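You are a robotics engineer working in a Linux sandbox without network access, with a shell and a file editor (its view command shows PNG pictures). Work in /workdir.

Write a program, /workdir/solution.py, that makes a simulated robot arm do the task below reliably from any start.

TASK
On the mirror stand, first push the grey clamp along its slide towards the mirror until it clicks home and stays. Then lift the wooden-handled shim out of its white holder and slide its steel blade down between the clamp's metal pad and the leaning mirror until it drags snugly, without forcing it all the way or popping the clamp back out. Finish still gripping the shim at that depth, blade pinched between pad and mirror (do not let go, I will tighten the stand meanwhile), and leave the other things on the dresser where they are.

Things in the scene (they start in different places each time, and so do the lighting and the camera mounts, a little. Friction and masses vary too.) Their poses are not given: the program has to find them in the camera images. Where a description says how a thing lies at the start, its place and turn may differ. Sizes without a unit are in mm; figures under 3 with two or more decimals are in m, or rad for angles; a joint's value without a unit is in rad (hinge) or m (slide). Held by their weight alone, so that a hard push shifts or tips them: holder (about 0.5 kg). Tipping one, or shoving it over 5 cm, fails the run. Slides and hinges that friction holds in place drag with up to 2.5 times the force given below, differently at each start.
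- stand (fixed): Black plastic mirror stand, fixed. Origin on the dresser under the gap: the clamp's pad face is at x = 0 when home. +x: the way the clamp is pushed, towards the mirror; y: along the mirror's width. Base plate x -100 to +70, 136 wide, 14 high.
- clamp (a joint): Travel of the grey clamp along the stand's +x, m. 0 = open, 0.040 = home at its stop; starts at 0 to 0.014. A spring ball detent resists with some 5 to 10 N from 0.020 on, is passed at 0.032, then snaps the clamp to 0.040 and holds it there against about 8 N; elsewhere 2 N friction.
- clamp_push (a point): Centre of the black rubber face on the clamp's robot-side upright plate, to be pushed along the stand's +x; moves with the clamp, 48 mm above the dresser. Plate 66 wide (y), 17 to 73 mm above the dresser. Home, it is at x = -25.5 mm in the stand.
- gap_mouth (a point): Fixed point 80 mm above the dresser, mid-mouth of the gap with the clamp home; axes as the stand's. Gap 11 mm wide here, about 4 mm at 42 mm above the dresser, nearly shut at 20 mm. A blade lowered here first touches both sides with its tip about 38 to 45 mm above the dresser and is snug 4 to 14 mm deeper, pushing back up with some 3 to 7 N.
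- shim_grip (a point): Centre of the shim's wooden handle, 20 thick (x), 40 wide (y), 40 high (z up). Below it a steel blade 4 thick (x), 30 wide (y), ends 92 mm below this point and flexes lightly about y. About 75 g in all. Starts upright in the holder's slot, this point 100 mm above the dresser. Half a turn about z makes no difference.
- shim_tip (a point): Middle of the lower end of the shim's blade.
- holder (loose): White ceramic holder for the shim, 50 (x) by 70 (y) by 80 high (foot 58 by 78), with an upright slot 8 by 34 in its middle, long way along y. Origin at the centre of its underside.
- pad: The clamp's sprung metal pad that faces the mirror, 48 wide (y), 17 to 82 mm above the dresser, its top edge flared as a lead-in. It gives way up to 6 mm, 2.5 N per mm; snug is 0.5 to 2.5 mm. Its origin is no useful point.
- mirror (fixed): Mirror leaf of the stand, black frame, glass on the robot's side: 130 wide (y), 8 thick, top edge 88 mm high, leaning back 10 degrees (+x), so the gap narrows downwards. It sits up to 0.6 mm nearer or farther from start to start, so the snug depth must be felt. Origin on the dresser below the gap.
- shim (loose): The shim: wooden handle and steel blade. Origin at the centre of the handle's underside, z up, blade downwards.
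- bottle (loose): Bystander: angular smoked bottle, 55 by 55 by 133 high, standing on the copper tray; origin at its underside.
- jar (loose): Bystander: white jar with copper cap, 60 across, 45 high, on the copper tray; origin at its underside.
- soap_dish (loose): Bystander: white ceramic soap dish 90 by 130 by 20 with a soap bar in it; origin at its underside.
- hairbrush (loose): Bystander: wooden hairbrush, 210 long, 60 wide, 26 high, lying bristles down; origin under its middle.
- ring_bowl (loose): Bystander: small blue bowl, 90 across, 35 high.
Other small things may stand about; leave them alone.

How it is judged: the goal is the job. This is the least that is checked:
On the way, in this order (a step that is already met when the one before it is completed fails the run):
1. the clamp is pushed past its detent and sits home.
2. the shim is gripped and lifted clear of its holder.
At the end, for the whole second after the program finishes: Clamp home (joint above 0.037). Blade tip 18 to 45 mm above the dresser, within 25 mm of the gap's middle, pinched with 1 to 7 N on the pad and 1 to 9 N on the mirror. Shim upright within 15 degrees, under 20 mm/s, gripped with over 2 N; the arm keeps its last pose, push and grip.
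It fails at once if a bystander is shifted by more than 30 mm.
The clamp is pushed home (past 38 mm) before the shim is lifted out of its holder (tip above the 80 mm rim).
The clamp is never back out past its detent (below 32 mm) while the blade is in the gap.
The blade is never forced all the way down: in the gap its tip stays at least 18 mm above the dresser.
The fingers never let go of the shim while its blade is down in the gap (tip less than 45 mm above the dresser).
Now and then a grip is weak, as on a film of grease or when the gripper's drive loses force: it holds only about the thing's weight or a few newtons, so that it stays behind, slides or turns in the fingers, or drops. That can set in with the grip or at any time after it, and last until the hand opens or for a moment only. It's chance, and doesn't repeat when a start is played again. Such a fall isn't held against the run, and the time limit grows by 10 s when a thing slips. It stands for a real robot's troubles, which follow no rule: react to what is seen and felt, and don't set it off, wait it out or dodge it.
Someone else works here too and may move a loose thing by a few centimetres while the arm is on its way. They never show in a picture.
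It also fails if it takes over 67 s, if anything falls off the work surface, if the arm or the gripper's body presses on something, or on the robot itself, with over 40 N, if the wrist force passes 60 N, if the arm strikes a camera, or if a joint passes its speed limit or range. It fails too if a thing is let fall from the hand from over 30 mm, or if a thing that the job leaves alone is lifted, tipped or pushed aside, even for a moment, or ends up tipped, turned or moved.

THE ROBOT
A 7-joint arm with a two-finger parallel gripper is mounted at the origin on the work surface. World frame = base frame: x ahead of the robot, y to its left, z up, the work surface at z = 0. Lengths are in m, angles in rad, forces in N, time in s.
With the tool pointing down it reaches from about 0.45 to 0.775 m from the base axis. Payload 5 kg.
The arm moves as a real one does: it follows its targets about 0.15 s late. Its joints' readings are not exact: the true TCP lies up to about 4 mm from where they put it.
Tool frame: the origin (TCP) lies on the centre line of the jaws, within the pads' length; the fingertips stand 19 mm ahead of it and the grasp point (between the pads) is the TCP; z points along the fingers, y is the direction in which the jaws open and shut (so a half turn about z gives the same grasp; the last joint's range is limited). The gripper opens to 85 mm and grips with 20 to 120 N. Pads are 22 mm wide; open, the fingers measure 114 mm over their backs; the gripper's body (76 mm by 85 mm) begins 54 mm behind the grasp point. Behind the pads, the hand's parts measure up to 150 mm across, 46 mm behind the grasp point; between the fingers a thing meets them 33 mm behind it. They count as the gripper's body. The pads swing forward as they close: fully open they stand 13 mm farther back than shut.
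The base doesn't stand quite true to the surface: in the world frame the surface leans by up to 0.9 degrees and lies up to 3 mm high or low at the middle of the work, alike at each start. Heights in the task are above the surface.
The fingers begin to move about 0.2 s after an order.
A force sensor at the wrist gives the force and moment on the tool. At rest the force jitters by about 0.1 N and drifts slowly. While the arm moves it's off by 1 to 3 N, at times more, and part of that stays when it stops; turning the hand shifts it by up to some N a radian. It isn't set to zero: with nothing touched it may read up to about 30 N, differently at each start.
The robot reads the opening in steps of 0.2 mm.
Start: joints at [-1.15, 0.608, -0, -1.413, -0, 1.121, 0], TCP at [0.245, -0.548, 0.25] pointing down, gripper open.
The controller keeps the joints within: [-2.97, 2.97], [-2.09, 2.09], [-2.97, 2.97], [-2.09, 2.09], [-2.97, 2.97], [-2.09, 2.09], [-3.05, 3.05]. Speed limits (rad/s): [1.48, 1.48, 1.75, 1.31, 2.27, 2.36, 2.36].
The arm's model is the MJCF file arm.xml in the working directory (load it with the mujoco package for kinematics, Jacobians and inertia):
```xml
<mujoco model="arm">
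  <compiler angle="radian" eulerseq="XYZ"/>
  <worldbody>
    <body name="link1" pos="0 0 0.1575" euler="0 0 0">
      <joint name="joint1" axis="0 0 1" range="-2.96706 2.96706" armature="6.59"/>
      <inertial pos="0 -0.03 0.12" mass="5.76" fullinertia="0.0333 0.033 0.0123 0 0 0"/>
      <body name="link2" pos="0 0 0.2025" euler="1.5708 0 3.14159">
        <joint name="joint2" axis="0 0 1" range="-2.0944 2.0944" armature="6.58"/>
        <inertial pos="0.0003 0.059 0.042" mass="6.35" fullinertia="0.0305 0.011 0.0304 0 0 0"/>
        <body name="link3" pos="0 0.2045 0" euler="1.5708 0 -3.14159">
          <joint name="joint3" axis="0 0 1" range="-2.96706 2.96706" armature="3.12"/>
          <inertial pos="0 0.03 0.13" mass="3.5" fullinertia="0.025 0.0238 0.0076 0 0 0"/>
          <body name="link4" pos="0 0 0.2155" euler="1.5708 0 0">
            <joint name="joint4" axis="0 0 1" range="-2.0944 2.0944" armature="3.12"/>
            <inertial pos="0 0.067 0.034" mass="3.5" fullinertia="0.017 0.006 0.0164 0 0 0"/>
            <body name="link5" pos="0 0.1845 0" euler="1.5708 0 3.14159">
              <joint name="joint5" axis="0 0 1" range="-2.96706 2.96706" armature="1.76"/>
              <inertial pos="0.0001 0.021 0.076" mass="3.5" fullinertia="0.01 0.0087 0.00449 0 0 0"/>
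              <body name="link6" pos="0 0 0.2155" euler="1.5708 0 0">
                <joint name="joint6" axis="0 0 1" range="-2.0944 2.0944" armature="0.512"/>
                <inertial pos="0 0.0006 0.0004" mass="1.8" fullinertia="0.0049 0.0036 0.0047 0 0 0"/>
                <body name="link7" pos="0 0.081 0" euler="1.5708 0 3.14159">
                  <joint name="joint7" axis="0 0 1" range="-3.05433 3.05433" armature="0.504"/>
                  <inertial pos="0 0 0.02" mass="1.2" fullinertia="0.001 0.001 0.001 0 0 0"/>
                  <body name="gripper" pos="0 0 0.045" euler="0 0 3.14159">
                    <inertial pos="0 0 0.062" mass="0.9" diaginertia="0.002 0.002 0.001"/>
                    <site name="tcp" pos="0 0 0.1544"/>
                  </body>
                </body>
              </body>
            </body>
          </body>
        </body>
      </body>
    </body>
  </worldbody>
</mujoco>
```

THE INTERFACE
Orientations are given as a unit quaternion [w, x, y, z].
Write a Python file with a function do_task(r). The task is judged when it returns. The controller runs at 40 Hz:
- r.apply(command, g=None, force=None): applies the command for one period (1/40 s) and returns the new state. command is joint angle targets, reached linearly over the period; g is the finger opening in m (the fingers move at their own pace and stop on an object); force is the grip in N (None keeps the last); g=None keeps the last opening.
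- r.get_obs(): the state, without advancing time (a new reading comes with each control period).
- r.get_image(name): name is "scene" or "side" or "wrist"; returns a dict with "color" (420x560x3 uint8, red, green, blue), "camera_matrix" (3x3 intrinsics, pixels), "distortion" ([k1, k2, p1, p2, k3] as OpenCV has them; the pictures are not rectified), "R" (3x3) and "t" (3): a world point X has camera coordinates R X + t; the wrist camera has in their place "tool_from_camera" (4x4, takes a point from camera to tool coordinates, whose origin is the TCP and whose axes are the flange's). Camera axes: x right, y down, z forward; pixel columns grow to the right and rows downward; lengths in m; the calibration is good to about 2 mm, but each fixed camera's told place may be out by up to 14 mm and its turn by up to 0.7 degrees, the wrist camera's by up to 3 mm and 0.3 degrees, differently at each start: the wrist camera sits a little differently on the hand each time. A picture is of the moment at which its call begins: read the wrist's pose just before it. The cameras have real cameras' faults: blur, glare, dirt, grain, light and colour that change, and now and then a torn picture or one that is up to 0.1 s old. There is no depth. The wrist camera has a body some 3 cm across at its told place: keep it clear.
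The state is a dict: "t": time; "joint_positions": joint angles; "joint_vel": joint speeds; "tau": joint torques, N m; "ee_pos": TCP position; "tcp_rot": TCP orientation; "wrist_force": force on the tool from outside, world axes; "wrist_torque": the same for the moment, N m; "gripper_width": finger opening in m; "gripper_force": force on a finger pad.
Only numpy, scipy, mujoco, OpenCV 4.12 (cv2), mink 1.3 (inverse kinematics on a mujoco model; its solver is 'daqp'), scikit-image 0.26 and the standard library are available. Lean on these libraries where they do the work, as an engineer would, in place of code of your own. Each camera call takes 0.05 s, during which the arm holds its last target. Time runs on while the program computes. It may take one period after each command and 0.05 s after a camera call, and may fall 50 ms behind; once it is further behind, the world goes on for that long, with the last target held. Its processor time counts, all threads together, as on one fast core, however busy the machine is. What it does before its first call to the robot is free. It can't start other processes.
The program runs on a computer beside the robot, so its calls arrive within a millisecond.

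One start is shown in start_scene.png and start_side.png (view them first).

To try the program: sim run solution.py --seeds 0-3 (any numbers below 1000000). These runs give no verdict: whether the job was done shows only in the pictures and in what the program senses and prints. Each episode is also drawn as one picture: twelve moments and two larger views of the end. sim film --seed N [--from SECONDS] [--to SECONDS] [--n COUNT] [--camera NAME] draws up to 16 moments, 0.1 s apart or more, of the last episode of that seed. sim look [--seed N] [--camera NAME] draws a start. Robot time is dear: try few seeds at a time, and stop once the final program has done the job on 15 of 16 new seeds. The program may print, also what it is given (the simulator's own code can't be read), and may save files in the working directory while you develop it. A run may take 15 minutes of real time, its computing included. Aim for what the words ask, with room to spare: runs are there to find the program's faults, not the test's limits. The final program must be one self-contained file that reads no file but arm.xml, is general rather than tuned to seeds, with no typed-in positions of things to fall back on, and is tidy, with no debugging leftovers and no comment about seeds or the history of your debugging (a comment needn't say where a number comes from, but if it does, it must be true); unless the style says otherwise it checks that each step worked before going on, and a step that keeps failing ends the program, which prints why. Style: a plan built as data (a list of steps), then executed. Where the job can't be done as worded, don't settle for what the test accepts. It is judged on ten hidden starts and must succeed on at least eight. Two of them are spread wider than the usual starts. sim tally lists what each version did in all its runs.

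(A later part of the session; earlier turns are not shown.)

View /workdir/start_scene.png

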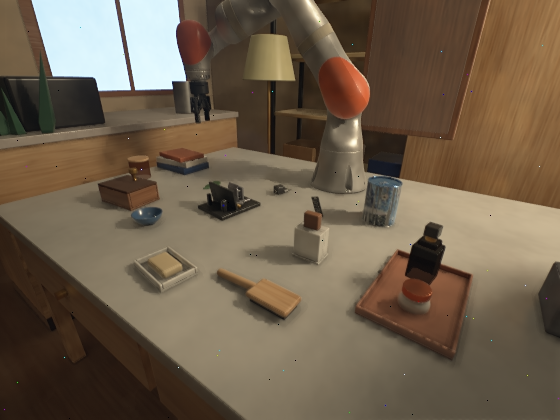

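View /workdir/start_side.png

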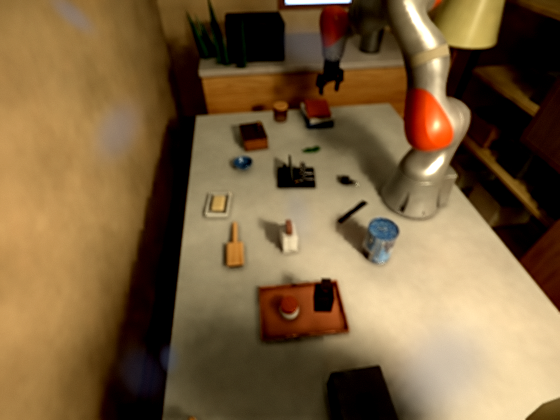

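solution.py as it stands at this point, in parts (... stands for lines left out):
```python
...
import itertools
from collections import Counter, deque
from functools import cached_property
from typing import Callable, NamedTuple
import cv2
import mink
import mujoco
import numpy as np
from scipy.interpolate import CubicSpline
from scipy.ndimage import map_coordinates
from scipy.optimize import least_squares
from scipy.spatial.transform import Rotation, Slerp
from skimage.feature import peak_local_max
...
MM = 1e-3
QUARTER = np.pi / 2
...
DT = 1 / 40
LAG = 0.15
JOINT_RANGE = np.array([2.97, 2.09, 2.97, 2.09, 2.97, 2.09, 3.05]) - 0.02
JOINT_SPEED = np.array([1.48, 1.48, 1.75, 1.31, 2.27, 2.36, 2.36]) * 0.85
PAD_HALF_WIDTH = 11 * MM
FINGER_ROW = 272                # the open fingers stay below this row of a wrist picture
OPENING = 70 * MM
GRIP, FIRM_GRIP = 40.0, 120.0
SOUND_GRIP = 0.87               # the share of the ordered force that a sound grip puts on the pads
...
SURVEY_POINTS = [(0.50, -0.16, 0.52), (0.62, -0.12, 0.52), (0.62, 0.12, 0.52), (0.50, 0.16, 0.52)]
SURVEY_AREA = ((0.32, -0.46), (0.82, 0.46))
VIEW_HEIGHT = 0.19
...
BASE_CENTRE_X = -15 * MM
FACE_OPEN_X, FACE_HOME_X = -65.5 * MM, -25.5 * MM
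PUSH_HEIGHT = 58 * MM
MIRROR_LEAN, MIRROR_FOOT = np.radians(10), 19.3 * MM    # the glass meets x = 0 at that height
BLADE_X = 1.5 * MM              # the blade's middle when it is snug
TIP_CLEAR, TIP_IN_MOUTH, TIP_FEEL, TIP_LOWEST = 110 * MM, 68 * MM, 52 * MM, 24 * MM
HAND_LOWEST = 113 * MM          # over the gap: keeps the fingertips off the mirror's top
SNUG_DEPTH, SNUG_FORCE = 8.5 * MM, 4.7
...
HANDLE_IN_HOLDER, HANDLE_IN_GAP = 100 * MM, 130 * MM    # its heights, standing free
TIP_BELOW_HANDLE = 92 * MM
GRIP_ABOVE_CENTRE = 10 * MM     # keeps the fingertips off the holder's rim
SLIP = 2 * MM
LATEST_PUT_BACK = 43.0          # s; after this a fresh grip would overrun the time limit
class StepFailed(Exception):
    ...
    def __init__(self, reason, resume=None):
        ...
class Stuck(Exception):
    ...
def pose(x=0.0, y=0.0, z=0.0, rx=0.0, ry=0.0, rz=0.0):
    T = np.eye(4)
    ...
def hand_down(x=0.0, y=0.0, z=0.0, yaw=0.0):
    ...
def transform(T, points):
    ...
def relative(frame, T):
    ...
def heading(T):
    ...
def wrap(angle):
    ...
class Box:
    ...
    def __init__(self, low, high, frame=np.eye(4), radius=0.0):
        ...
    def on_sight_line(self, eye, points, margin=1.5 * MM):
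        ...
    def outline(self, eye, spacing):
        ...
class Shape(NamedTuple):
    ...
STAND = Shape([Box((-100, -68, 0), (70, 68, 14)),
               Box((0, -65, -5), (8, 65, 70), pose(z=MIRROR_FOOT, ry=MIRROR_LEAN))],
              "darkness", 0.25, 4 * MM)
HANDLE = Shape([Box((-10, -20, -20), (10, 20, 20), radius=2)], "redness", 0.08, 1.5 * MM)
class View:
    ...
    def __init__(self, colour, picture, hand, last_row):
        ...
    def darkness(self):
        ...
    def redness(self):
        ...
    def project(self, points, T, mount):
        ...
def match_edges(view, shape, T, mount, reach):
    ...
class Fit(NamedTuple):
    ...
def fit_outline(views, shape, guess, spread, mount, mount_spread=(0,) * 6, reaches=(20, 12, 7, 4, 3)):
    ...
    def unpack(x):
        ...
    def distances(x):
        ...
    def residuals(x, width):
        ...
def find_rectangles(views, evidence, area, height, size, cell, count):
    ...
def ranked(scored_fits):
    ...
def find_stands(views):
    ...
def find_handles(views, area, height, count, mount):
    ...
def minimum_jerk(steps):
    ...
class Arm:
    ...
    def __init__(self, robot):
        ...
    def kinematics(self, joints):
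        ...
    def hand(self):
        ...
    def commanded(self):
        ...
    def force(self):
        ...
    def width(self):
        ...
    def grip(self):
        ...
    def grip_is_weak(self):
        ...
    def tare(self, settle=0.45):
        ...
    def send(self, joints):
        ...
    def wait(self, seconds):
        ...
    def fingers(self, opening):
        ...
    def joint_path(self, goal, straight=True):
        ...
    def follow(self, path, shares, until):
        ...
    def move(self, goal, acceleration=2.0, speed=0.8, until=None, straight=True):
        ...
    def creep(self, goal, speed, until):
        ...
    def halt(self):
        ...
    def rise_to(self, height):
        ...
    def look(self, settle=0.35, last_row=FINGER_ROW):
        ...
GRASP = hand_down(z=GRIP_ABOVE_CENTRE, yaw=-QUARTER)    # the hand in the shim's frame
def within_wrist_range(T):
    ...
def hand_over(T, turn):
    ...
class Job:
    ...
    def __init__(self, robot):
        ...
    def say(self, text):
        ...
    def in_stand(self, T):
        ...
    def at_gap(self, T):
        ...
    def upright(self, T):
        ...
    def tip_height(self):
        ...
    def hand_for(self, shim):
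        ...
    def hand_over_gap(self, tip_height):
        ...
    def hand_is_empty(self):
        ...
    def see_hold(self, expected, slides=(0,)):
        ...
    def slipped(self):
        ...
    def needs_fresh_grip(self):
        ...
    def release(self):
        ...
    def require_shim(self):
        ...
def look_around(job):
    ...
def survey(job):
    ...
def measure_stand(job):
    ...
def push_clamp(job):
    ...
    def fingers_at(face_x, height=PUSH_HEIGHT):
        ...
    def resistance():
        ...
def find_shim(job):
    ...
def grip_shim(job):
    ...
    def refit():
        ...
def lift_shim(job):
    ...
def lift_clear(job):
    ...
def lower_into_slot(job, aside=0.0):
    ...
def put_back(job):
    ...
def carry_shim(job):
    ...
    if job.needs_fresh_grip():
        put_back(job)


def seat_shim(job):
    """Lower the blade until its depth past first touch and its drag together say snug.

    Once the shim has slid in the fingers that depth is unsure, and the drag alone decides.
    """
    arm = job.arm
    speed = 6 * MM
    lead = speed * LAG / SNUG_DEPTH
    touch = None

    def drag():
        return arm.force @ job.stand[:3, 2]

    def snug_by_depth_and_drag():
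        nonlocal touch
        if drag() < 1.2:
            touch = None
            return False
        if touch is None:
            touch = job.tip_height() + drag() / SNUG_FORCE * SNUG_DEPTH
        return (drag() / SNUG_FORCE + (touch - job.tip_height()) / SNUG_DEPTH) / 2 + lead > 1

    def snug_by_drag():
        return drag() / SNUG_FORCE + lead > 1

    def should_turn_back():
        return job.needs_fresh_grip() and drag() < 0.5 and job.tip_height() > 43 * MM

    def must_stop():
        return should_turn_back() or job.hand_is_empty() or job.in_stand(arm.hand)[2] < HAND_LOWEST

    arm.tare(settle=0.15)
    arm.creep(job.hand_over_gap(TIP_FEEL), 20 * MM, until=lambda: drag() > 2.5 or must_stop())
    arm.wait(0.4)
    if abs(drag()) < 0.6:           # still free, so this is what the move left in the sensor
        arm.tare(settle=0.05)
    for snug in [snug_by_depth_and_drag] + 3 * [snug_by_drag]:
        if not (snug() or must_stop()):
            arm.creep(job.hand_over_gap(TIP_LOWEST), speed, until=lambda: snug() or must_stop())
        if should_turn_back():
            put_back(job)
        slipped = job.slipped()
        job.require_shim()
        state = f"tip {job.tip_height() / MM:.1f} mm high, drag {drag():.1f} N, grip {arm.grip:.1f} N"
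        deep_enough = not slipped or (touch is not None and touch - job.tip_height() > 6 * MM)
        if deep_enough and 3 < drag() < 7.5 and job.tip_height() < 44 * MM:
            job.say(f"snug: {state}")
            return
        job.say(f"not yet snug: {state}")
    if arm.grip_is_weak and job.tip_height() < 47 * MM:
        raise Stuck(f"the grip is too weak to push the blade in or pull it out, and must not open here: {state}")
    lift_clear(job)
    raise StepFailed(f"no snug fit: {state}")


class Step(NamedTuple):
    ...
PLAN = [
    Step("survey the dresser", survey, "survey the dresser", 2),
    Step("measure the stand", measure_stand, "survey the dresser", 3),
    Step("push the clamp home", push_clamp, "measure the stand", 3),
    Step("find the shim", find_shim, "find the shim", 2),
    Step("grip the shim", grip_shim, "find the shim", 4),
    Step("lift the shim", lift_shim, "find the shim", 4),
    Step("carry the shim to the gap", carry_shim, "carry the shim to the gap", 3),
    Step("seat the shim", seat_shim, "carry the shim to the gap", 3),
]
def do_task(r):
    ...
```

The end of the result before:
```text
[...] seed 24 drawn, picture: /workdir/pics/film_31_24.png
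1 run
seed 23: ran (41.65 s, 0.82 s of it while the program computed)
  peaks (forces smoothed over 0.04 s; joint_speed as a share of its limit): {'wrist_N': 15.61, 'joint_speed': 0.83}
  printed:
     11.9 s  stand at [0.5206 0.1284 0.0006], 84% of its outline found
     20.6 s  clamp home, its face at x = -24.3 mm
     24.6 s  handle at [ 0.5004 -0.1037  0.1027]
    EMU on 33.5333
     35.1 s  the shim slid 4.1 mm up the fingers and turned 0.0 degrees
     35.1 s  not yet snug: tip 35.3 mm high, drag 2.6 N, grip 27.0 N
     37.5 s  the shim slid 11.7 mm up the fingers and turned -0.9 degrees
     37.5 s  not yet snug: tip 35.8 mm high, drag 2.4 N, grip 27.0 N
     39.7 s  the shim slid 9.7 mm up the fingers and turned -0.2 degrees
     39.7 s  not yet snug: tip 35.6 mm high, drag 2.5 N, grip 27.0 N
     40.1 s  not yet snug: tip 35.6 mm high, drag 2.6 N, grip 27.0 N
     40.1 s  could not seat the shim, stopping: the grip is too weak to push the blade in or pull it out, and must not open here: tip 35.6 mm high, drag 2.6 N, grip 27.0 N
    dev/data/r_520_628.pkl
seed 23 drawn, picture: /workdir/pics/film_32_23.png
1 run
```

```bash
cd /workdir; python - <<'EOF'
s=open('solution.py').read()
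a=s.index("        deep_enough ="); b=s.index('            job.say(f"snug')
s=s[:a]+'''        if slipped:
            enough = touch is not None and touch - job.tip_height() > 6 * MM and drag() > 2
        else:
            enough = drag() > 3
        if enough and drag() < 7.5 and job.tip_height() < 44 * MM:
'''+s[b:]
s=s.replace("Once the shim has slid in the fingers that depth is unsure, and the drag alone decides.","If the shim slides in the fingers meanwhile, further pushes go by the drag alone.")
open('solution.py','w').write(s)
EOF
sed -n '1,75p;285,900p' solution.py; awk 'length>115' solution.py
```

```text
"""Push the mirror stand's clamp home, then seat the shim between pad and mirror.

The wrist camera finds the stand and the shim's handle by fitting their outlines
to its pictures; the wrist force finds the clamp's stop and the snug depth.
Poses are 4x4 matrices. The job is the list PLAN, which do_task executes.
"""
import itertools
from collections import Counter, deque
from functools import cached_property
from typing import Callable, NamedTuple

import cv2
import mink
import mujoco
import numpy as np
from scipy.interpolate import CubicSpline
from scipy.ndimage import map_coordinates
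from scipy.optimize import least_squares
from scipy.spatial.transform import Rotation, Slerp
from skimage.feature import peak_local_max

cv2.setNumThreads(1)

MM = 1e-3
QUARTER = np.pi / 2

# Robot
DT = 1 / 40
LAG = 0.15
JOINT_RANGE = np.array([2.97, 2.09, 2.97, 2.09, 2.97, 2.09, 3.05]) - 0.02
JOINT_SPEED = np.array([1.48, 1.48, 1.75, 1.31, 2.27, 2.36, 2.36]) * 0.85
PAD_HALF_WIDTH = 11 * MM
FINGER_ROW = 272                # the open fingers stay below this row of a wrist picture
OPENING = 70 * MM
GRIP, FIRM_GRIP = 40.0, 120.0
SOUND_GRIP = 0.87               # the share of the ordered force that a sound grip puts on the pads

# Survey: the hand looks down on the band that it can reach
SURVEY_POINTS = [(0.50, -0.16, 0.52), (0.62, -0.12, 0.52), (0.62, 0.12, 0.52), (0.50, 0.16, 0.52)]
SURVEY_AREA = ((0.32, -0.46), (0.82, 0.46))
VIEW_HEIGHT = 0.19

# Stand, in its own frame
BASE_CENTRE_X = -15 * MM
FACE_OPEN_X, FACE_HOME_X = -65.5 * MM, -25.5 * MM
PUSH_HEIGHT = 58 * MM
MIRROR_LEAN, MIRROR_FOOT = np.radians(10), 19.3 * MM    # the glass meets x = 0 at that height
BLADE_X = 1.5 * MM              # the blade's middle when it is snug
TIP_CLEAR, TIP_IN_MOUTH, TIP_FEEL, TIP_LOWEST = 110 * MM, 68 * MM, 52 * MM, 24 * MM
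HAND_LOWEST = 113 * MM          # over the gap: keeps the fingertips off the mirror's top
SNUG_DEPTH, SNUG_FORCE = 8.5 * MM, 4.7

# Shim, whose frame here has its origin at the handle's centre
HANDLE_IN_HOLDER, HANDLE_IN_GAP = 100 * MM, 130 * MM    # its heights, standing free
TIP_BELOW_HANDLE = 92 * MM
GRIP_ABOVE_CENTRE = 10 * MM     # keeps the fingertips off the holder's rim
SLIP = 2 * MM

LATEST_PUT_BACK = 43.0          # s; after this a fresh grip would overrun the time limit


class StepFailed(Exception):
    """A step's check failed; `resume` names the step to go on from, if not the usual one."""

    def __init__(self, reason, resume=None):
        super().__init__(reason)
        self.resume = resume


class Stuck(Exception):
    """Nothing more can safely be tried."""


# ---------------------------------------------------------------- geometry

def find_stands(views):
    """Fits of the stand to the survey's views, the best first."""
    plates = find_rectangles(views, lambda v: (v.darkness - 0.3) / 0.2, SURVEY_AREA,
                             14 * MM, (170 * MM, 136 * MM), 4 * MM, 2)
    fits = []
    for (plate, score), turn in itertools.product(plates, np.arange(4) * QUARTER):
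        guess = plate @ pose(rz=turn) @ pose(-BASE_CENTRE_X, 0, -14 * MM)
        if guess[:2, 0] @ guess[:2, 3] > 0:     # the clamp is on the robot's side
            fits.append((fit_outline(views, STAND, guess, (0.03, 0.03, 0.004, 0, 0, 0.3), np.eye(4)), score))
    return ranked(fits)


def find_handles(views, area, height, count, mount):
    """Fits of upright handles whose centre is at about `height`, the best first."""
    tops = find_rectangles(views, lambda v: (v.redness - 0.1) / 0.15, area,
                           height + 15 * MM, (22 * MM, 42 * MM), 2.5 * MM, count)
    return ranked((fit_outline(views, HANDLE, top @ pose(z=-15 * MM),
                               (0.02, 0.02, 0.003, 0, 0, 0.3), mount, reaches=(12, 8, 5, 3, 3)), score)
                  for top, score in tops)


# ---------------------------------------------------------------- arm

def minimum_jerk(steps):
    t = np.linspace(0, 1, steps + 1)[1:]
    return t ** 3 * (10 - 15 * t + 6 * t * t)


class Arm:
    """Straight moves of the hand, the fingers, and what the wrist sees and feels."""

    def __init__(self, robot):
        model = mujoco.MjModel.from_xml_path("arm.xml")
        model.jnt_range[:] = np.column_stack([-JOINT_RANGE, JOINT_RANGE])
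        model.jnt_limited[6] = False            # joint_path keeps the last joint in range
        self.config = mink.Configuration(model)
        self.limits = [mink.ConfigurationLimit(model)]
        # Place outweighs turn, so close to the base the hand tilts a little to reach.
        self.reach = mink.FrameTask("tcp", "site", position_cost=40.0, orientation_cost=1.0)
        self.elbow_up = mink.PostureTask(model, cost=[0, 0, 0.3, 0, 0, 0, 0])
        self.elbow_up.set_target(np.zeros(7))
        self.robot = robot
        self.state = robot.get_obs()
        self.target = np.array(self.state["joint_positions"])
        self.forces = deque([self.state["wrist_force"]], maxlen=8)
        self.zero = self.state["wrist_force"]
        self.opening, self.squeeze, self.holding = None, GRIP, False

    def kinematics(self, joints):
        self.config.update(joints)
        return self.config.get_transform_frame_to_world("tcp", "site").as_matrix()

    @property
    def hand(self):
        return self.kinematics(self.state["joint_positions"])

    @property
    def commanded(self):
        return self.kinematics(self.target)

    @property
    def force(self):
        """The wrist force since the last tare, over three periods."""
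        return np.mean(list(self.forces)[-3:], axis=0) - self.zero

    @property
    def width(self):
        return self.state["gripper_width"]

    @property
    def grip(self):
        return self.state["gripper_force"]

    @property
    def grip_is_weak(self):
        """A greasy grip and a failing drive both show as too little force on the pads."""
        return self.grip < SOUND_GRIP * self.squeeze

    def tare(self, settle=0.45):
        self.wait(settle)
        self.zero = np.mean(self.forces, axis=0)

    def send(self, joints):
        """One control period; a held thing is gripped harder as soon as the grip weakens."""
        if self.holding and self.grip_is_weak:
            self.squeeze = FIRM_GRIP
        self.target = joints
        self.state = self.robot.apply(joints, self.opening, self.squeeze)
        self.forces.append(self.state["wrist_force"])

    def wait(self, seconds):
        for _ in range(round(seconds / DT)):
            self.send(self.target)

    def fingers(self, opening):
        """Takes effect with the next period."""
        self.opening, self.squeeze, self.holding = opening, GRIP, False

    def joint_path(self, goal, straight=True):
        """A spline of joint angles over 0..1, straight for the TCP or else for the joints."""
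        start = self.commanded
        turn = Slerp([0, 1], Rotation.from_matrix([start[:3, :3], goal[:3, :3]]))
        shares = np.linspace(0, 1, 6)
        path = [self.target]
        for share in shares[1:]:
            T = start + share * (goal - start)
            T[:3, :3] = turn(share).as_matrix()
            self.reach.set_target(mink.SE3.from_matrix(T))
            for _ in range(20):
                change = mink.solve_ik(self.config, [self.reach, self.elbow_up], 1.0, "daqp",
                                       damping=1e-3, limits=self.limits)
                self.config.integrate_inplace(change, 1.0)
                if np.abs(change).max() < 1e-4:
                    break
            path.append(self.config.q)
        if np.linalg.norm(self.kinematics(path[-1])[:3, 3] - goal[:3, 3]) > 2 * MM:
            raise StepFailed(f"{goal[:3, 3].round(3)} is out of reach")
        path = np.array(path)
        last = np.clip(wrap(path[-1, 6]), -JOINT_RANGE[6], JOINT_RANGE[6])
        path[:, 6] = np.linspace(path[0, 6], last, len(path))
        return CubicSpline(shares, path) if straight else CubicSpline([0, 1], path[[0, -1]])

    def follow(self, path, shares, until):
        for joints in np.clip(path(shares), -JOINT_RANGE, JOINT_RANGE):
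            self.send(joints)
            if until and until():
                return True
        return False

    def move(self, goal, acceleration=2.0, speed=0.8, until=None, straight=True):
        """A minimum-jerk move; returns whether `until` cut it short."""
        distance = np.linalg.norm(goal[:3, 3] - self.commanded[:3, 3])
        path = self.joint_path(goal, straight)
        rates = np.abs(np.diff(path(minimum_jerk(40)), axis=0)) * 40 / JOINT_SPEED
        seconds = max(0.3, rates.max(), 1.875 * distance / speed, np.sqrt(5.8 * distance / acceleration))
        return self.follow(path, minimum_jerk(int(seconds / DT) + 1), until)

    def creep(self, goal, speed, until):
        """A move at a low, even speed; returns whether `until` cut it short."""
        distance = np.linalg.norm(goal[:3, 3] - self.commanded[:3, 3])
        return self.follow(self.joint_path(goal), np.linspace(0, 1, int(distance / speed / DT) + 2)[1:], until)

    def halt(self):
        """Stop where the arm is, not at the target that it lags behind."""
        self.send(np.array(self.state["joint_positions"]))

    def rise_to(self, height):
        goal = self.commanded
        if goal[2, 3] < height - 10 * MM:
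            goal[2, 3] = height
            self.move(goal)

    def look(self, settle=0.35, last_row=FINGER_ROW):
        """The median of three pictures, which is proof against one torn or stale picture."""
        self.wait(settle)
        hand = self.hand
        pictures = [self.robot.get_image("wrist") for _ in range(3)]
        a, b, c = (picture["color"] for picture in pictures)
        median = np.maximum(np.minimum(a, b), np.minimum(np.maximum(a, b), c))
        return View(median, pictures[0], hand, last_row or len(a))


# ---------------------------------------------------------------- the job

GRASP = hand_down(z=GRIP_ABOVE_CENTRE, yaw=-QUARTER)    # the hand in the shim's frame


def within_wrist_range(T):
    """T or its half turn, whichever lets the last joint take GRASP there."""
    turn = wrap(np.arctan2(T[1, 3], T[0, 3]) - heading(T))
    return T if np.radians(-100) < turn <= np.radians(80) else T @ pose(rz=np.pi)


def hand_over(T, turn):
    return hand_down(*T[:2, 3], VIEW_HEIGHT, heading(T) + turn)


class Job:
    """What the steps have found out so far."""

    def __init__(self, robot):
        self.arm = Arm(robot)
        self.mount = np.eye(4)      # correction of the wrist camera's told pose
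        self.camera_offset = None   # its x and y on the hand
        self.stand = None
        self.places = []            # where to look for the handle, the likeliest first
        self.top_view = None        # of the handle
        self.shim = None            # where the shim stood before it was lifted
        self.slot = None            # the same, when that was in the holder
        self.hold = None            # the shim in the hand's frame
        self.hold_seen = None       # the same as the camera last saw it
        self.handle_in_sight = False

    def say(self, text):
        print(f"{self.arm.state['t']:5.1f} s  {text}")

    def in_stand(self, T):
        return relative(self.stand, T)[:3, 3]

    def at_gap(self, T):
        return np.linalg.norm(self.in_stand(T)[:2]) < 40 * MM

    def upright(self, T):
        """T's place and heading, standing square on the dresser as the stand does."""
        square = self.stand @ pose(rz=heading(T) - heading(self.stand))
        square[:3, 3] = T[:3, 3]
        return square

    def tip_height(self):
        return self.in_stand(self.arm.hand @ self.hold @ pose(z=-TIP_BELOW_HANDLE))[2]

    def hand_for(self, shim):
        return shim @ np.linalg.inv(self.hold)

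    def hand_over_gap(self, tip_height):
        """The hand's pose that puts the blade's tip midway between pad and mirror."""
        x = np.clip((tip_height - MIRROR_FOOT) * np.tan(MIRROR_LEAN) / 2, BLADE_X, 4.5 * MM)
        return self.hand_for(within_wrist_range(self.stand @ pose(x, 0, tip_height + TIP_BELOW_HANDLE)))

    def hand_is_empty(self):
        return self.arm.width < 12 * MM or (self.arm.grip < 0.5 and not self.handle_in_sight)

    def see_hold(self, expected, slides=(0,)):
        """Fit the handle between the fingers, starting from each of the slides along the blade."""
        view = self.arm.look(settle=0.3, last_row=None)
        fits = [fit_outline([view], HANDLE, view.hand @ expected @ pose(z=slide),
                            (0.0005, 0.0005, 0.01, 0.05, 0, 0), self.mount, reaches=(10, 6, 4, 3))
                for slide in slides]
        best = fits[np.argmax([fit.quality - 4 * abs(slide) for fit, slide in zip(fits, slides)])]
        self.handle_in_sight = best.quality > 0.2
        return relative(view.hand, best.pose) if self.handle_in_sight else expected

    def slipped(self):
        """Look whether the shim has moved in the fingers; if so, allow for it from now on."""
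        was_in_sight = self.handle_in_sight
        seen = self.see_hold(self.hold_seen, np.array([0, -8, 8, -16, 16, -24]) * MM)
        if was_in_sight and not self.handle_in_sight:
            self.say("the handle is no longer seen between the fingers")
            return True
        change = relative(self.hold_seen, seen)
        slide, turn = change[2, 3], np.degrees(np.arctan2(change[2, 1], change[1, 1]))
        if abs(slide) < SLIP and abs(turn) < 3:
            return False
        self.say(f"the shim slid {slide / MM:.1f} mm up the fingers and turned {turn:.1f} degrees")
        self.hold, self.hold_seen = self.hold @ change, seen
        self.arm.squeeze = FIRM_GRIP
        return True

    def needs_fresh_grip(self):
        return self.arm.grip_is_weak and not self.hand_is_empty() and self.arm.state["t"] < LATEST_PUT_BACK

    def release(self):
        self.arm.fingers(OPENING)
        self.arm.wait(0.7)
        self.places = [self.slot]

    def require_shim(self):
        """If the shim has left the hand, go and look for it where it could still stand."""
        if not self.hand_is_empty():
            return
        self.release()
        if self.at_gap(self.arm.hand):
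            self.places.insert(0, self.stand)
        raise StepFailed("the shim left the fingers", resume="find the shim")


def look_around(job):
    """Take the survey's views and note the likely places of the handle."""
    job.arm.rise_to(VIEW_HEIGHT)
    views = []
    for point in SURVEY_POINTS:
        job.arm.move(hand_down(*point), acceleration=3.0, straight=False)
        views.append(job.arm.look())
    handles = find_handles(views, SURVEY_AREA, HANDLE_IN_HOLDER, 4, job.mount)
    job.places = [fit.pose for fit in handles[:2]]
    return views


def survey(job):
    stands = find_stands(look_around(job))
    if not stands:
        raise StepFailed("the stand is not in sight")
    job.stand = stands[0].pose


def measure_stand(job):
    """Views from three sides give the stand's pose and the camera's mount together."""
    job.arm.fingers(OPENING)
    views = []
    for turn in (QUARTER, 0, -QUARTER):
        centre = job.stand @ pose(BASE_CENTRE_X)
        job.arm.move(hand_over(centre, turn) @ pose(x=-40 * MM), straight=False)
        views.append(job.arm.look())
    fit = fit_outline(views, STAND, job.stand, (0.01, 0.01, 0.005, 0.015, 0.015, 0.1),
                      np.eye(4), (0.002,) * 3 + (0.004,) * 3)
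    if fit.quality < 0.65:
        raise StepFailed(f"only {fit.quality:.0%} of the stand's outline was found")
    job.stand, job.mount = fit.pose, fit.mount
    job.camera_offset = relative(views[0].hand, views[0].camera)[:2, 3]
    job.say(f"stand at {fit.pose[:3, 3].round(4)}, {fit.quality:.0%} of its outline found")


def push_clamp(job):
    """Push with the edge of the shut fingers past the detent, then feel for the stop."""
    arm = job.arm

    def fingers_at(face_x, height=PUSH_HEIGHT):
        return job.stand @ hand_down(face_x - PAD_HALF_WIDTH, 0, height)

    def resistance():
        return -arm.force @ job.stand[:3, 0]

    start = FACE_OPEN_X - 7 * MM
    arm.fingers(0.0)
    arm.move(fingers_at(start, 0.125))
    arm.tare()
    if arm.move(fingers_at(start), speed=0.1, until=lambda: arm.force[2] > 10):
        arm.halt()
        arm.rise_to(VIEW_HEIGHT)
        raise StepFailed("the fingers met something behind the clamp")
    arm.tare()
    arm.creep(fingers_at(FACE_HOME_X - 4 * MM), 20 * MM, until=lambda: resistance() > 26)
    arm.wait(0.3)
    stopped = arm.creep(fingers_at(FACE_HOME_X + 4 * MM), 4 * MM, until=lambda: resistance() > 9)
    face_x = job.in_stand(arm.hand)[0] + PAD_HALF_WIDTH
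    arm.move(fingers_at(face_x - 10 * MM))
    arm.rise_to(VIEW_HEIGHT - 30 * MM)
    if not stopped or abs(face_x - FACE_HOME_X) > 2.5 * MM:
        raise StepFailed(f"the clamp's stop was not felt where it belongs (x = {face_x / MM:.1f} mm)")
    job.say(f"clamp home, its face at x = {face_x / MM:.1f} mm")


def find_shim(job):
    """Look straight down on each likely place; the holder may have been moved since."""
    arm = job.arm
    arm.rise_to(VIEW_HEIGHT - 30 * MM)
    arm.fingers(OPENING)
    if not job.places:
        look_around(job)
    for place in job.places:
        for _ in range(3):
            place = within_wrist_range(place)
            arm.move(hand_over(place, -QUARTER) @ pose(*-job.camera_offset))
            job.top_view = arm.look()
            x, y, _ = job.in_stand(place)
            height = transform(job.stand, np.array([x, y, HANDLE_IN_GAP if job.at_gap(place) else HANDLE_IN_HOLDER]))[2]
            area = (place[:2, 3] - 70 * MM, place[:2, 3] + 70 * MM)
            fits = find_handles([job.top_view], area, height, 2, job.mount)
            if not fits or fits[0].quality < 0.35:
                break
            fit = fits[0]
            if fit.quality > 0.65:
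                job.shim = job.upright(within_wrist_range(fit.pose))
                job.places = [job.shim] + job.places
                return
            if np.linalg.norm(fit.pose[:2, 3] - place[:2, 3]) < 10 * MM:
                place = fit.pose @ pose(y=25 * MM)      # away from any glare
            else:
                place = fit.pose
    job.places = []
    raise StepFailed("no upright shim was found")


def grip_shim(job):
    """Refit the handle from just above it and again from around it, then close the fingers."""
    arm = job.arm
    views = [job.top_view]
    spread = (0.005, 0.005, 0.01, 0.05, 0.1, 0.05) if job.at_gap(job.shim) else (0.005, 0.005, 0.004, 0, 0, 0.05)

    def refit():
        views.append(arm.look(last_row=None))
        fit = fit_outline(views, HANDLE, job.shim, spread, job.mount, reaches=(12, 7, 4, 3))
        latest = fit_outline(views[-1:], HANDLE, fit.pose, (0.01, 0.01, 0, 0, 0, 0.1), job.mount)
        if latest.quality < 0.3 or np.linalg.norm(latest.pose[:3, 3] - fit.pose[:3, 3]) > 4 * MM:
            raise StepFailed("the handle is no longer where it was seen")
        return job.upright(fit.pose)

    arm.move(job.shim @ pose(z=34 * MM) @ GRASP)
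    job.shim = refit()
    arm.tare(settle=0.1)
    if arm.move(job.shim @ GRASP, speed=0.07, until=lambda: arm.force[2] > 6):
        arm.halt()
        raise StepFailed("the fingers met something beside the handle")
    seen = refit()
    if np.linalg.norm(seen[:3, 3] - job.shim[:3, 3]) > 1.5 * MM:
        job.shim = seen
        arm.move(job.shim @ GRASP)
    job.say(f"handle at {job.shim[:3, 3].round(4)}")
    if not job.at_gap(job.shim):
        job.slot = job.shim
    arm.fingers(0.0)
    for _ in range(round(1.5 / DT)):
        arm.wait(DT)
        if arm.width < 22 * MM:
            break
    job.hold = np.linalg.inv(GRASP)
    job.hold_seen = job.see_hold(job.hold)
    job.require_shim()
    if not job.at_gap(job.shim) and (abs(arm.width - 20 * MM) > 3 * MM or arm.grip_is_weak):
        reason = f"a poor grip, {arm.width / MM:.1f} mm wide with {arm.grip:.1f} N"
        job.release()
        raise StepFailed(reason)
    arm.holding = True


def lift_shim(job):
    """Check the grip after a short lift, while the slot still guides the blade; then lift it clear."""
    arm = job.arm
    arm.move(job.hand_for(job.shim @ pose(z=22 * MM)), acceleration=0.6)
    slipped = job.slipped()
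    job.require_shim()
    if not job.at_gap(job.shim) and (slipped or arm.grip_is_weak):
        reason = f"the grip is not holding ({arm.grip:.1f} N)"
        lower_into_slot(job)
        raise StepFailed(reason)
    lift_clear(job)
    if job.needs_fresh_grip():
        put_back(job)


def lift_clear(job):
    rise = TIP_CLEAR - job.in_stand(job.arm.commanded @ job.hold)[2] + TIP_BELOW_HANDLE
    job.arm.move(pose(z=rise) @ job.arm.commanded, acceleration=0.6)
    job.require_shim()


def lower_into_slot(job, aside=0.0):
    """With the blade in the slot, lower the handle to just above the rim and let go."""
    goal = job.hand_for(job.slot @ pose(y=aside, z=3 * MM))
    goal[2, 3] = max(goal[2, 3], (job.slot @ GRASP)[2, 3])
    job.arm.move(goal, speed=0.1)
    job.release()


def put_back(job):
    """Stand the shim in the holder again, feeling for the slot, to grip it afresh."""
    arm = job.arm
    reason = f"the grip has gone weak ({arm.grip:.1f} N)"
    lift_clear(job)
    job.slipped()
    arm.move(job.hand_for(job.slot @ pose(z=100 * MM)), acceleration=1.0)
    job.slipped()
    for aside in np.array([0, 3, -3, 6, -6]) * MM:
        job.require_shim()
        arm.move(job.hand_for(job.slot @ pose(y=aside, z=78 * MM)), acceleration=0.6)
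        arm.tare()
        if not arm.creep(job.hand_for(job.slot @ pose(y=aside, z=65 * MM)), 10 * MM,
                         until=lambda: arm.force[2] > 1.1):
            lower_into_slot(job, aside)
            raise StepFailed(reason, resume="find the shim")
        arm.move(pose(z=6 * MM) @ arm.commanded)
        job.slipped()
    lift_clear(job)
    raise StepFailed(reason + ", and the slot was not found", resume="carry the shim to the gap")


def carry_shim(job):
    arm = job.arm
    arm.move(job.hand_over_gap(TIP_CLEAR), acceleration=1.0)
    job.require_shim()
    arm.move(job.hand_over_gap(TIP_IN_MOUTH), acceleration=0.6)
    if job.slipped():
        arm.wait(0.3)
    job.require_shim()
    if job.needs_fresh_grip():
        put_back(job)


def seat_shim(job):
    """Lower the blade until its depth past first touch and its drag together say snug.

    If the shim slides in the fingers meanwhile, further pushes go by the drag alone.
    """
    arm = job.arm
    speed = 6 * MM
    lead = speed * LAG / SNUG_DEPTH
    touch = None

    def drag():
        return arm.force @ job.stand[:3, 2]

    def snug_by_depth_and_drag():
        nonlocal touch
        if drag() < 1.2:
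            touch = None
            return False
        if touch is None:
            touch = job.tip_height() + drag() / SNUG_FORCE * SNUG_DEPTH
        return (drag() / SNUG_FORCE + (touch - job.tip_height()) / SNUG_DEPTH) / 2 + lead > 1

    def snug_by_drag():
        return drag() / SNUG_FORCE + lead > 1

    def should_turn_back():
        return job.needs_fresh_grip() and drag() < 0.5 and job.tip_height() > 43 * MM

    def must_stop():
        return should_turn_back() or job.hand_is_empty() or job.in_stand(arm.hand)[2] < HAND_LOWEST

    arm.tare(settle=0.15)
    arm.creep(job.hand_over_gap(TIP_FEEL), 20 * MM, until=lambda: drag() > 2.5 or must_stop())
    arm.wait(0.4)
    if abs(drag()) < 0.6:           # still free, so this is what the move left in the sensor
        arm.tare(settle=0.05)
    for snug in [snug_by_depth_and_drag] + 3 * [snug_by_drag]:
        if not (snug() or must_stop()):
            arm.creep(job.hand_over_gap(TIP_LOWEST), speed, until=lambda: snug() or must_stop())
        if should_turn_back():
            put_back(job)
        slipped = job.slipped()
        job.require_shim()
        state = f"tip {job.tip_height() / MM:.1f} mm high, drag {drag():.1f} N, grip {arm.grip:.1f} N"
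        if slipped:
            enough = touch is not None and touch - job.tip_height() > 6 * MM and drag() > 2
        else:
            enough = drag() > 3
        if enough and drag() < 7.5 and job.tip_height() < 44 * MM:
            job.say(f"snug: {state}")
            return
        job.say(f"not yet snug: {state}")
    if arm.grip_is_weak and job.tip_height() < 47 * MM:
        raise Stuck(f"the grip is too weak to push the blade in or pull it out, and must not open here: {state}")
    lift_clear(job)
    raise StepFailed(f"no snug fit: {state}")


class Step(NamedTuple):
    name: str
    run: Callable
    on_failure: str             # the step to go on from
    tries: int


PLAN = [
    Step("survey the dresser", survey, "survey the dresser", 2),
    Step("measure the stand", measure_stand, "survey the dresser", 3),
    Step("push the clamp home", push_clamp, "measure the stand", 3),
    Step("find the shim", find_shim, "find the shim", 2),
    Step("grip the shim", grip_shim, "find the shim", 4),
    Step("lift the shim", lift_shim, "find the shim", 4),
    Step("carry the shim to the gap", carry_shim, "carry the shim to the gap", 3),
    Step("seat the shim", seat_shim, "carry the shim to the gap", 3),
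]


def do_task(r):
    job = Job(r)
    names = [step.name for step in PLAN]
    failures = Counter()
    index = 0
    while index < len(PLAN):
        step = PLAN[index]
        try:
            step.run(job)
            index += 1
        except Stuck as failure:
            job.say(f"could not {step.name}, stopping: {failure}")
            return
        except StepFailed as failure:
            failures[step.name] += 1
            job.say(f"could not {step.name}: {failure}")
            if failures[step.name] >= step.tries:
                job.say(f"giving up after {step.tries} tries")
                return
            index = names.index(failure.resume or step.on_failure)
    job.say("done, holding the shim")
            height = transform(job.stand, np.array([x, y, HANDLE_IN_GAP if job.at_gap(place) else HANDLE_IN_HOLDER]))[2]
```

```bash
cd /workdir; python - <<'EOF'
s=open('solution.py').read()
def rep(a,b):
    global s
    assert a in s,a
    s=s.replace(a,b)
rep('''            x, y, _ = job.in_stand(place)
            height = transform(job.stand, np.array([x, y, HANDLE_IN_GAP if job.at_gap(place) else HANDLE_IN_HOLDER]))[2]
''','''            dresser = place[2, 3] - job.in_stand(place)[2]
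            height = dresser + (HANDLE_IN_GAP if job.at_gap(place) else HANDLE_IN_HOLDER)
''')
rep("abs(face_x - FACE_HOME_X) > 2.5 * MM","face_x < FACE_HOME_X - 1.5 * MM")
rep("    lift_clear(job)\n    job.slipped()\n","    lift_clear(job)\n")
rep("# Survey: the hand looks down on the band that it can reach","# Survey: the hand looks down on the part of the dresser that it can reach")
open('solution.py','w').write(s)
EOF
sim run solution.py --seeds 100-107 | grep -v drawn
```

```text
seed 100: ran (36.19 s, 0.74 s of it while the program computed)
  peaks (forces smoothed over 0.04 s; joint_speed as a share of its limit): {'wrist_N': 14.82, 'joint_speed': 0.83}
  printed:
     11.7 s  stand at [ 0.4974  0.212  -0.0034], 95% of its outline found
     20.5 s  clamp home, its face at x = -23.9 mm
     24.6 s  handle at [ 0.6531 -0.2419  0.1013]
     34.7 s  snug: tip 36.4 mm high, drag 4.6 N, grip 39.6 N
     34.7 s  done, holding the shim
seed 101: ran (38.18 s, 0.72 s of it while the program computed)
  peaks (forces smoothed over 0.04 s; joint_speed as a share of its limit): {'wrist_N': 15.77, 'joint_speed': 0.84}
  printed:
     12.7 s  stand at [ 0.6202 -0.1127 -0.001 ], 93% of its outline found
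     21.5 s  clamp home, its face at x = -24.2 mm
     26.5 s  handle at [0.5669 0.15   0.0984]
     36.7 s  snug: tip 33.8 mm high, drag 4.5 N, grip 39.5 N
     36.7 s  done, holding the shim
seed 102: ran (52.98 s, 0.6 s of it while the program computed)
  peaks (forces smoothed over 0.04 s; joint_speed as a share of its limit): {'wrist_N': 19.76, 'joint_speed': 0.83}
  printed:
     12.1 s  stand at [ 0.5759  0.0834 -0.0046], 93% of its outline found
     20.9 s  clamp home, its face at x = -24.2 mm
     24.8 s  handle at [ 0.5429 -0.0726  0.0999]
     26.6 s  could not grip the shim: a poor grip, 19.9 mm wide with 8.1 N
     30.4 s  handle at [ 0.5438 -0.0723  0.0994]
     38.5 s  could not lift the shim: the grip has gone weak (13.0 N)
     42.2 s  handle at [ 0.5446 -0.0722  0.0993]
     51.5 s  snug: tip 36.9 mm high, drag 4.7 N, grip 40.5 N
     51.5 s  done, holding the shim
seed 103: ran (39.12 s, 0.59 s of it while the program computed)
  peaks (forces smoothed over 0.04 s; joint_speed as a share of its limit): {'wrist_N': 16.93, 'joint_speed': 0.84}
  printed:
     12.9 s  stand at [ 5.956e-01 -2.098e-01  3.000e-04], 92% of its outline found
     21.8 s  clamp home, its face at x = -24.1 mm
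     26.9 s  handle at [0.5213 0.1526 0.0984]
     37.7 s  snug: tip 31.1 mm high, drag 4.6 N, grip 39.5 N
     37.7 s  done, holding the shim
seed 104: ran (36.58 s, 0.57 s of it while the program computed)
  peaks (forces smoothed over 0.04 s; joint_speed as a share of its limit): {'wrist_N': 18.13, 'joint_speed': 0.83}
  printed:
     12.2 s  stand at [ 0.5525  0.148  -0.0036], 99% of its outline found
     21.0 s  clamp home, its face at x = -24.4 mm
     25.1 s  handle at [ 0.6676 -0.0833  0.1001]
     35.1 s  snug: tip 34.0 mm high, drag 4.8 N, grip 39.5 N
     35.1 s  done, holding the shim
seed 105: ran (36.9 s, 0.65 s of it while the program computed)
  peaks (forces smoothed over 0.04 s; joint_speed as a share of its limit): {'wrist_N': 17.39, 'joint_speed': 0.83}
  printed:
     11.8 s  stand at [ 0.4786  0.1866 -0.0021], 89% of its outline found
     20.5 s  clamp home, its face at x = -24.5 mm
     24.4 s  handle at [ 0.539  -0.2218  0.1021]
     35.5 s  snug: tip 30.1 mm high, drag 4.8 N, grip 39.6 N
     35.5 s  done, holding the shim
seed 106: ran (38.17 s, 0.49 s of it while the program computed)
  peaks (forces smoothed over 0.04 s; joint_speed as a share of its limit): {'wrist_N': 18.32, 'joint_speed': 0.84}
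  printed:
     12.5 s  stand at [ 6.181e-01 -1.864e-01  4.000e-04], 95% of its outline found
     21.5 s  clamp home, its face at x = -23.8 mm
     26.9 s  handle at [0.51   0.2375 0.0991]
     36.7 s  snug: tip 37.5 mm high, drag 5.1 N, grip 39.6 N
     36.7 s  done, holding the shim
seed 107: ran (36.89 s, 0.62 s of it while the program computed)
  peaks (forces smoothed over 0.04 s; joint_speed as a share of its limit): {'wrist_N': 16.33, 'joint_speed': 0.83}
  printed:
     12.2 s  stand at [ 0.6681  0.1795 -0.0052], 96% of its outline found
     21.0 s  clamp home, its face at x = -24.5 mm
     24.7 s  handle at [ 0.5639 -0.1528  0.1002]
     30.1 s  the shim slid -5.1 mm up the fingers and turned 0.6 degrees
     35.4 s  snug: tip 31.8 mm high, drag 4.6 N, grip 118.1 N
     35.4 s  done, holding the shim
8 run
```

```bash
cd /workdir; sim run solution.py --seeds 108-115 | grep -v drawn; python - <<'EOF'
import cv2,glob,numpy as np
ims=[cv2.resize(cv2.imread(sorted(glob.glob('pics/film_*_%d.png'%s))[-1])[675:],None,fx=.5,fy=.5,interpolation=cv2.INTER_AREA) for s in range(100,116)]
ims+=[0*ims[0]]*2
cv2.imwrite('dev/v.png',np.vstack([np.hstack(ims[i:i+3]) for i in range(0,18,3)]))
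EOF
```

View /workdir/dev/v.png

```text
seed 108: ran (38.4 s, 0.6 s of it while the program computed)
  peaks (forces smoothed over 0.04 s; joint_speed as a share of its limit): {'wrist_N': 17.02, 'joint_speed': 0.83}
  printed:
     12.8 s  stand at [ 0.5008 -0.1725 -0.0019], 91% of its outline found
     21.6 s  clamp home, its face at x = -24.2 mm
     26.6 s  handle at [0.6554 0.1277 0.0965]
     37.0 s  snug: tip 33.1 mm high, drag 4.9 N, grip 39.5 N
     37.0 s  done, holding the shim
seed 109: ran (38.43 s, 0.62 s of it while the program computed)
  peaks (forces smoothed over 0.04 s; joint_speed as a share of its limit): {'wrist_N': 17.88, 'joint_speed': 0.84}
  printed:
     12.6 s  stand at [ 6.379e-01 -2.426e-01  3.000e-04], 93% of its outline found
     21.4 s  clamp home, its face at x = -24.5 mm
     26.1 s  handle at [0.6393 0.0827 0.0983]
     37.0 s  snug: tip 30.1 mm high, drag 5.1 N, grip 39.6 N
     37.0 s  done, holding the shim
seed 110: ran (37.19 s, 0.59 s of it while the program computed)
  peaks (forces smoothed over 0.04 s; joint_speed as a share of its limit): {'wrist_N': 17.29, 'joint_speed': 0.84}
  printed:
     12.5 s  stand at [ 6.592e-01 -1.063e-01 -2.000e-04], 98% of its outline found
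     21.4 s  clamp home, its face at x = -24.1 mm
     26.1 s  handle at [0.569  0.2027 0.101 ]
     35.7 s  snug: tip 37.1 mm high, drag 5.2 N, grip 39.7 N
     35.7 s  done, holding the shim
seed 111: ran (36.07 s, 0.69 s of it while the program computed)
  peaks (forces smoothed over 0.04 s; joint_speed as a share of its limit): {'wrist_N': 17.48, 'joint_speed': 0.83}
  printed:
     12.5 s  stand at [ 0.6147  0.066  -0.0021], 88% of its outline found
     21.4 s  clamp home, its face at x = -24.0 mm
     25.1 s  handle at [ 0.527  -0.1177  0.1015]
     34.6 s  snug: tip 36.2 mm high, drag 5.0 N, grip 39.6 N
     34.6 s  done, holding the shim
seed 112: ran (36.23 s, 0.66 s of it while the program computed)
  peaks (forces smoothed over 0.04 s; joint_speed as a share of its limit): {'wrist_N': 15.38, 'joint_speed': 0.82}
  printed:
     11.8 s  stand at [ 0.4669  0.2217 -0.0028], 95% of its outline found
     20.6 s  clamp home, its face at x = -24.2 mm
     24.4 s  handle at [ 0.5021 -0.1471  0.1018]
     34.8 s  snug: tip 33.3 mm high, drag 4.8 N, grip 39.5 N
     34.8 s  done, holding the shim
seed 113: ran (37.22 s, 0.74 s of it while the program computed)
  peaks (forces smoothed over 0.04 s; joint_speed as a share of its limit): {'wrist_N': 18.42, 'joint_speed': 0.83}
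  printed:
     12.5 s  stand at [ 0.5546  0.0733 -0.0026], 90% of its outline found
     21.2 s  clamp home, its face at x = -24.4 mm
     25.7 s  handle at [ 0.6399 -0.137   0.1001]
     35.8 s  snug: tip 33.6 mm high, drag 5.2 N, grip 39.6 N
     35.8 s  done, holding the shim
seed 114: ran (38.28 s, 0.68 s of it while the program computed)
  peaks (forces smoothed over 0.04 s; joint_speed as a share of its limit): {'wrist_N': 16.23, 'joint_speed': 0.83}
  printed:
     12.8 s  stand at [ 0.6562 -0.25   -0.0012], 96% of its outline found
     21.9 s  clamp home, its face at x = -23.7 mm
     26.9 s  handle at [0.649  0.0451 0.097 ]
     36.8 s  snug: tip 35.8 mm high, drag 4.9 N, grip 39.6 N
     36.8 s  done, holding the shim
seed 115: ran (43.71 s, 0.63 s of it while the program computed)
  peaks (forces smoothed over 0.04 s; joint_speed as a share of its limit): {'wrist_N': 16.52, 'joint_speed': 0.84}
  printed:
     12.8 s  stand at [ 0.6465 -0.1515 -0.0044], 91% of its outline found
     21.5 s  clamp home, its face at x = -24.9 mm
     26.7 s  handle at [0.4866 0.1379 0.0952]
     28.6 s  could not grip the shim: a poor grip, 19.9 mm wide with 9.4 N
     32.3 s  handle at [0.4867 0.1378 0.0954]
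     42.3 s  snug: tip 35.6 mm high, drag 4.7 N, grip 39.5 N
     42.3 s  done, holding the shim
8 run
```

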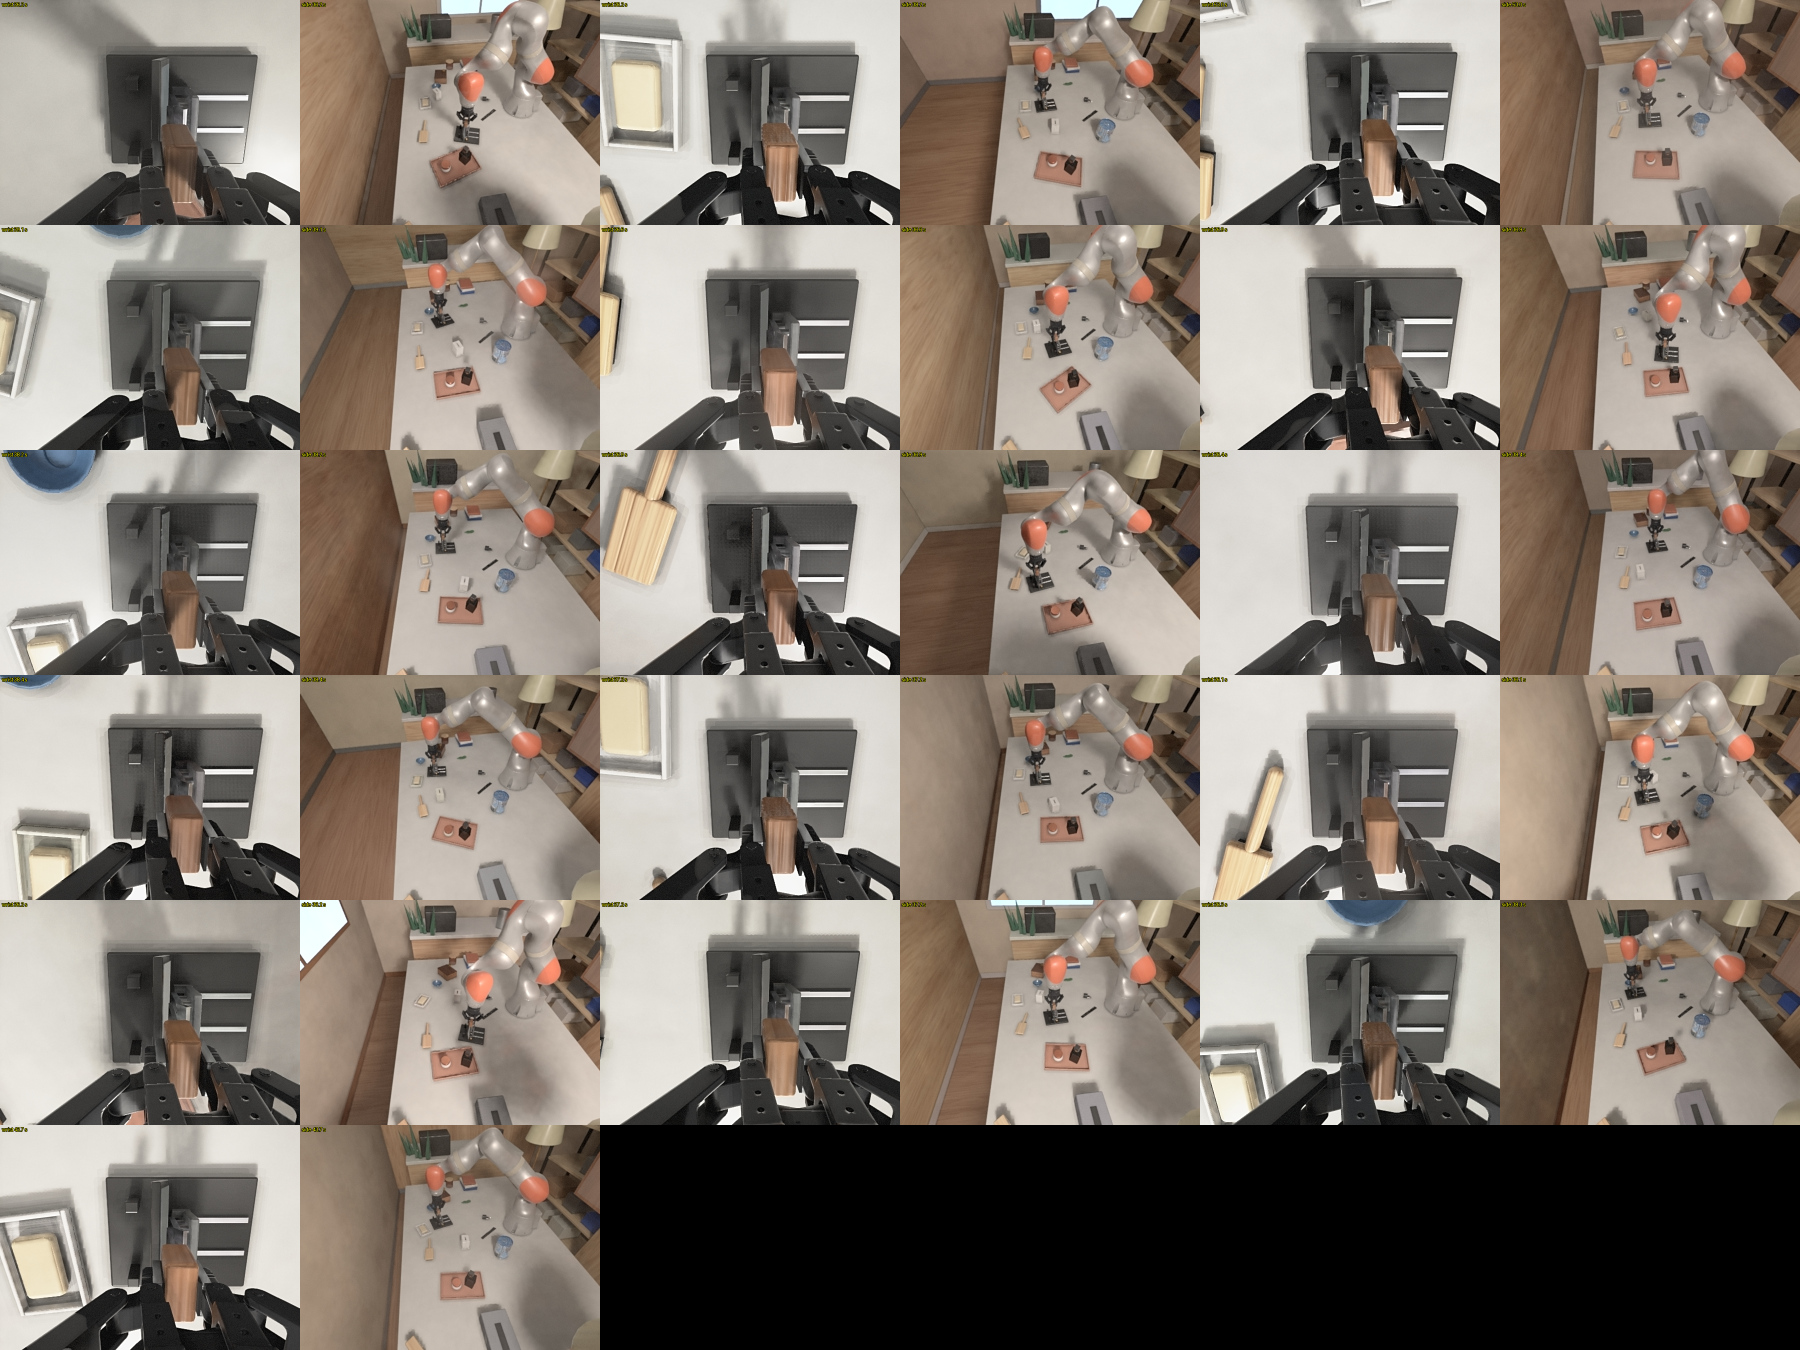

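```bash
cd /workdir; sim tally; grep -n -i 'seed\|debug\|pickle\|open(' solution.py; wc -l solution.py
```

```text
versions 1-2: 5 runs
version 3, dev/e3.py: 3 runs, on seeds 5-7; peak wrist force 22 N, highest fall 0 mm, largest shift of a thing to be left alone 0 mm
version 4, dev/logged.py: 4 runs, on seeds 8-11; peak wrist force 56 N, highest fall 0 mm, largest shift of a thing to be left alone 0 mm
version 5, dev/logged.py: 9 runs, on seeds 8-10,12-17; peak wrist force 20 N, highest fall 0 mm, largest shift of a thing to be left alone 0 mm
version 6, dev/logged.py: 1 runs, on seeds 14; peak wrist force 18 N, highest fall 0 mm, largest shift of a thing to be left alone 0 mm
version 7, dev/logged.py: 1 runs, on seeds 14; peak wrist force 24 N, highest fall 0 mm, largest shift of a thing to be left alone 0 mm
version 8, dev/logged.py: 2 runs, on seeds 18-19; peak wrist force 17 N, highest fall 11 mm, largest shift of a thing to be left alone 0 mm
version 9, dev/logged.py: 2 runs, on seeds 20-21; peak wrist force 18 N, highest fall 1 mm, largest shift of a thing to be left alone 0 mm
version 10, dev/logged.py: 1 runs, on seeds 22; peak wrist force 18 N, highest fall 15 mm, largest shift of a thing to be left alone 0 mm
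version 11, dev/logged.py: 1 runs, on seeds 20; peak wrist force 18 N, highest fall 0 mm, largest shift of a thing to be left alone 0 mm
version 12, dev/logged.py: 1 runs, on seeds 23; peak wrist force 16 N, highest fall 1 mm, largest shift of a thing to be left alone 0 mm
version 13, dev/logged.py: 2 runs, on seeds 23-24; peak wrist force 19 N, highest fall 0 mm, largest shift of a thing to be left alone 0 mm
version 14, solution.py as it stands: 16 runs, on seeds 100-115; peak wrist force 20 N, highest fall 0 mm, largest shift of a thing to be left alone 0 mm
849 solution.py
```

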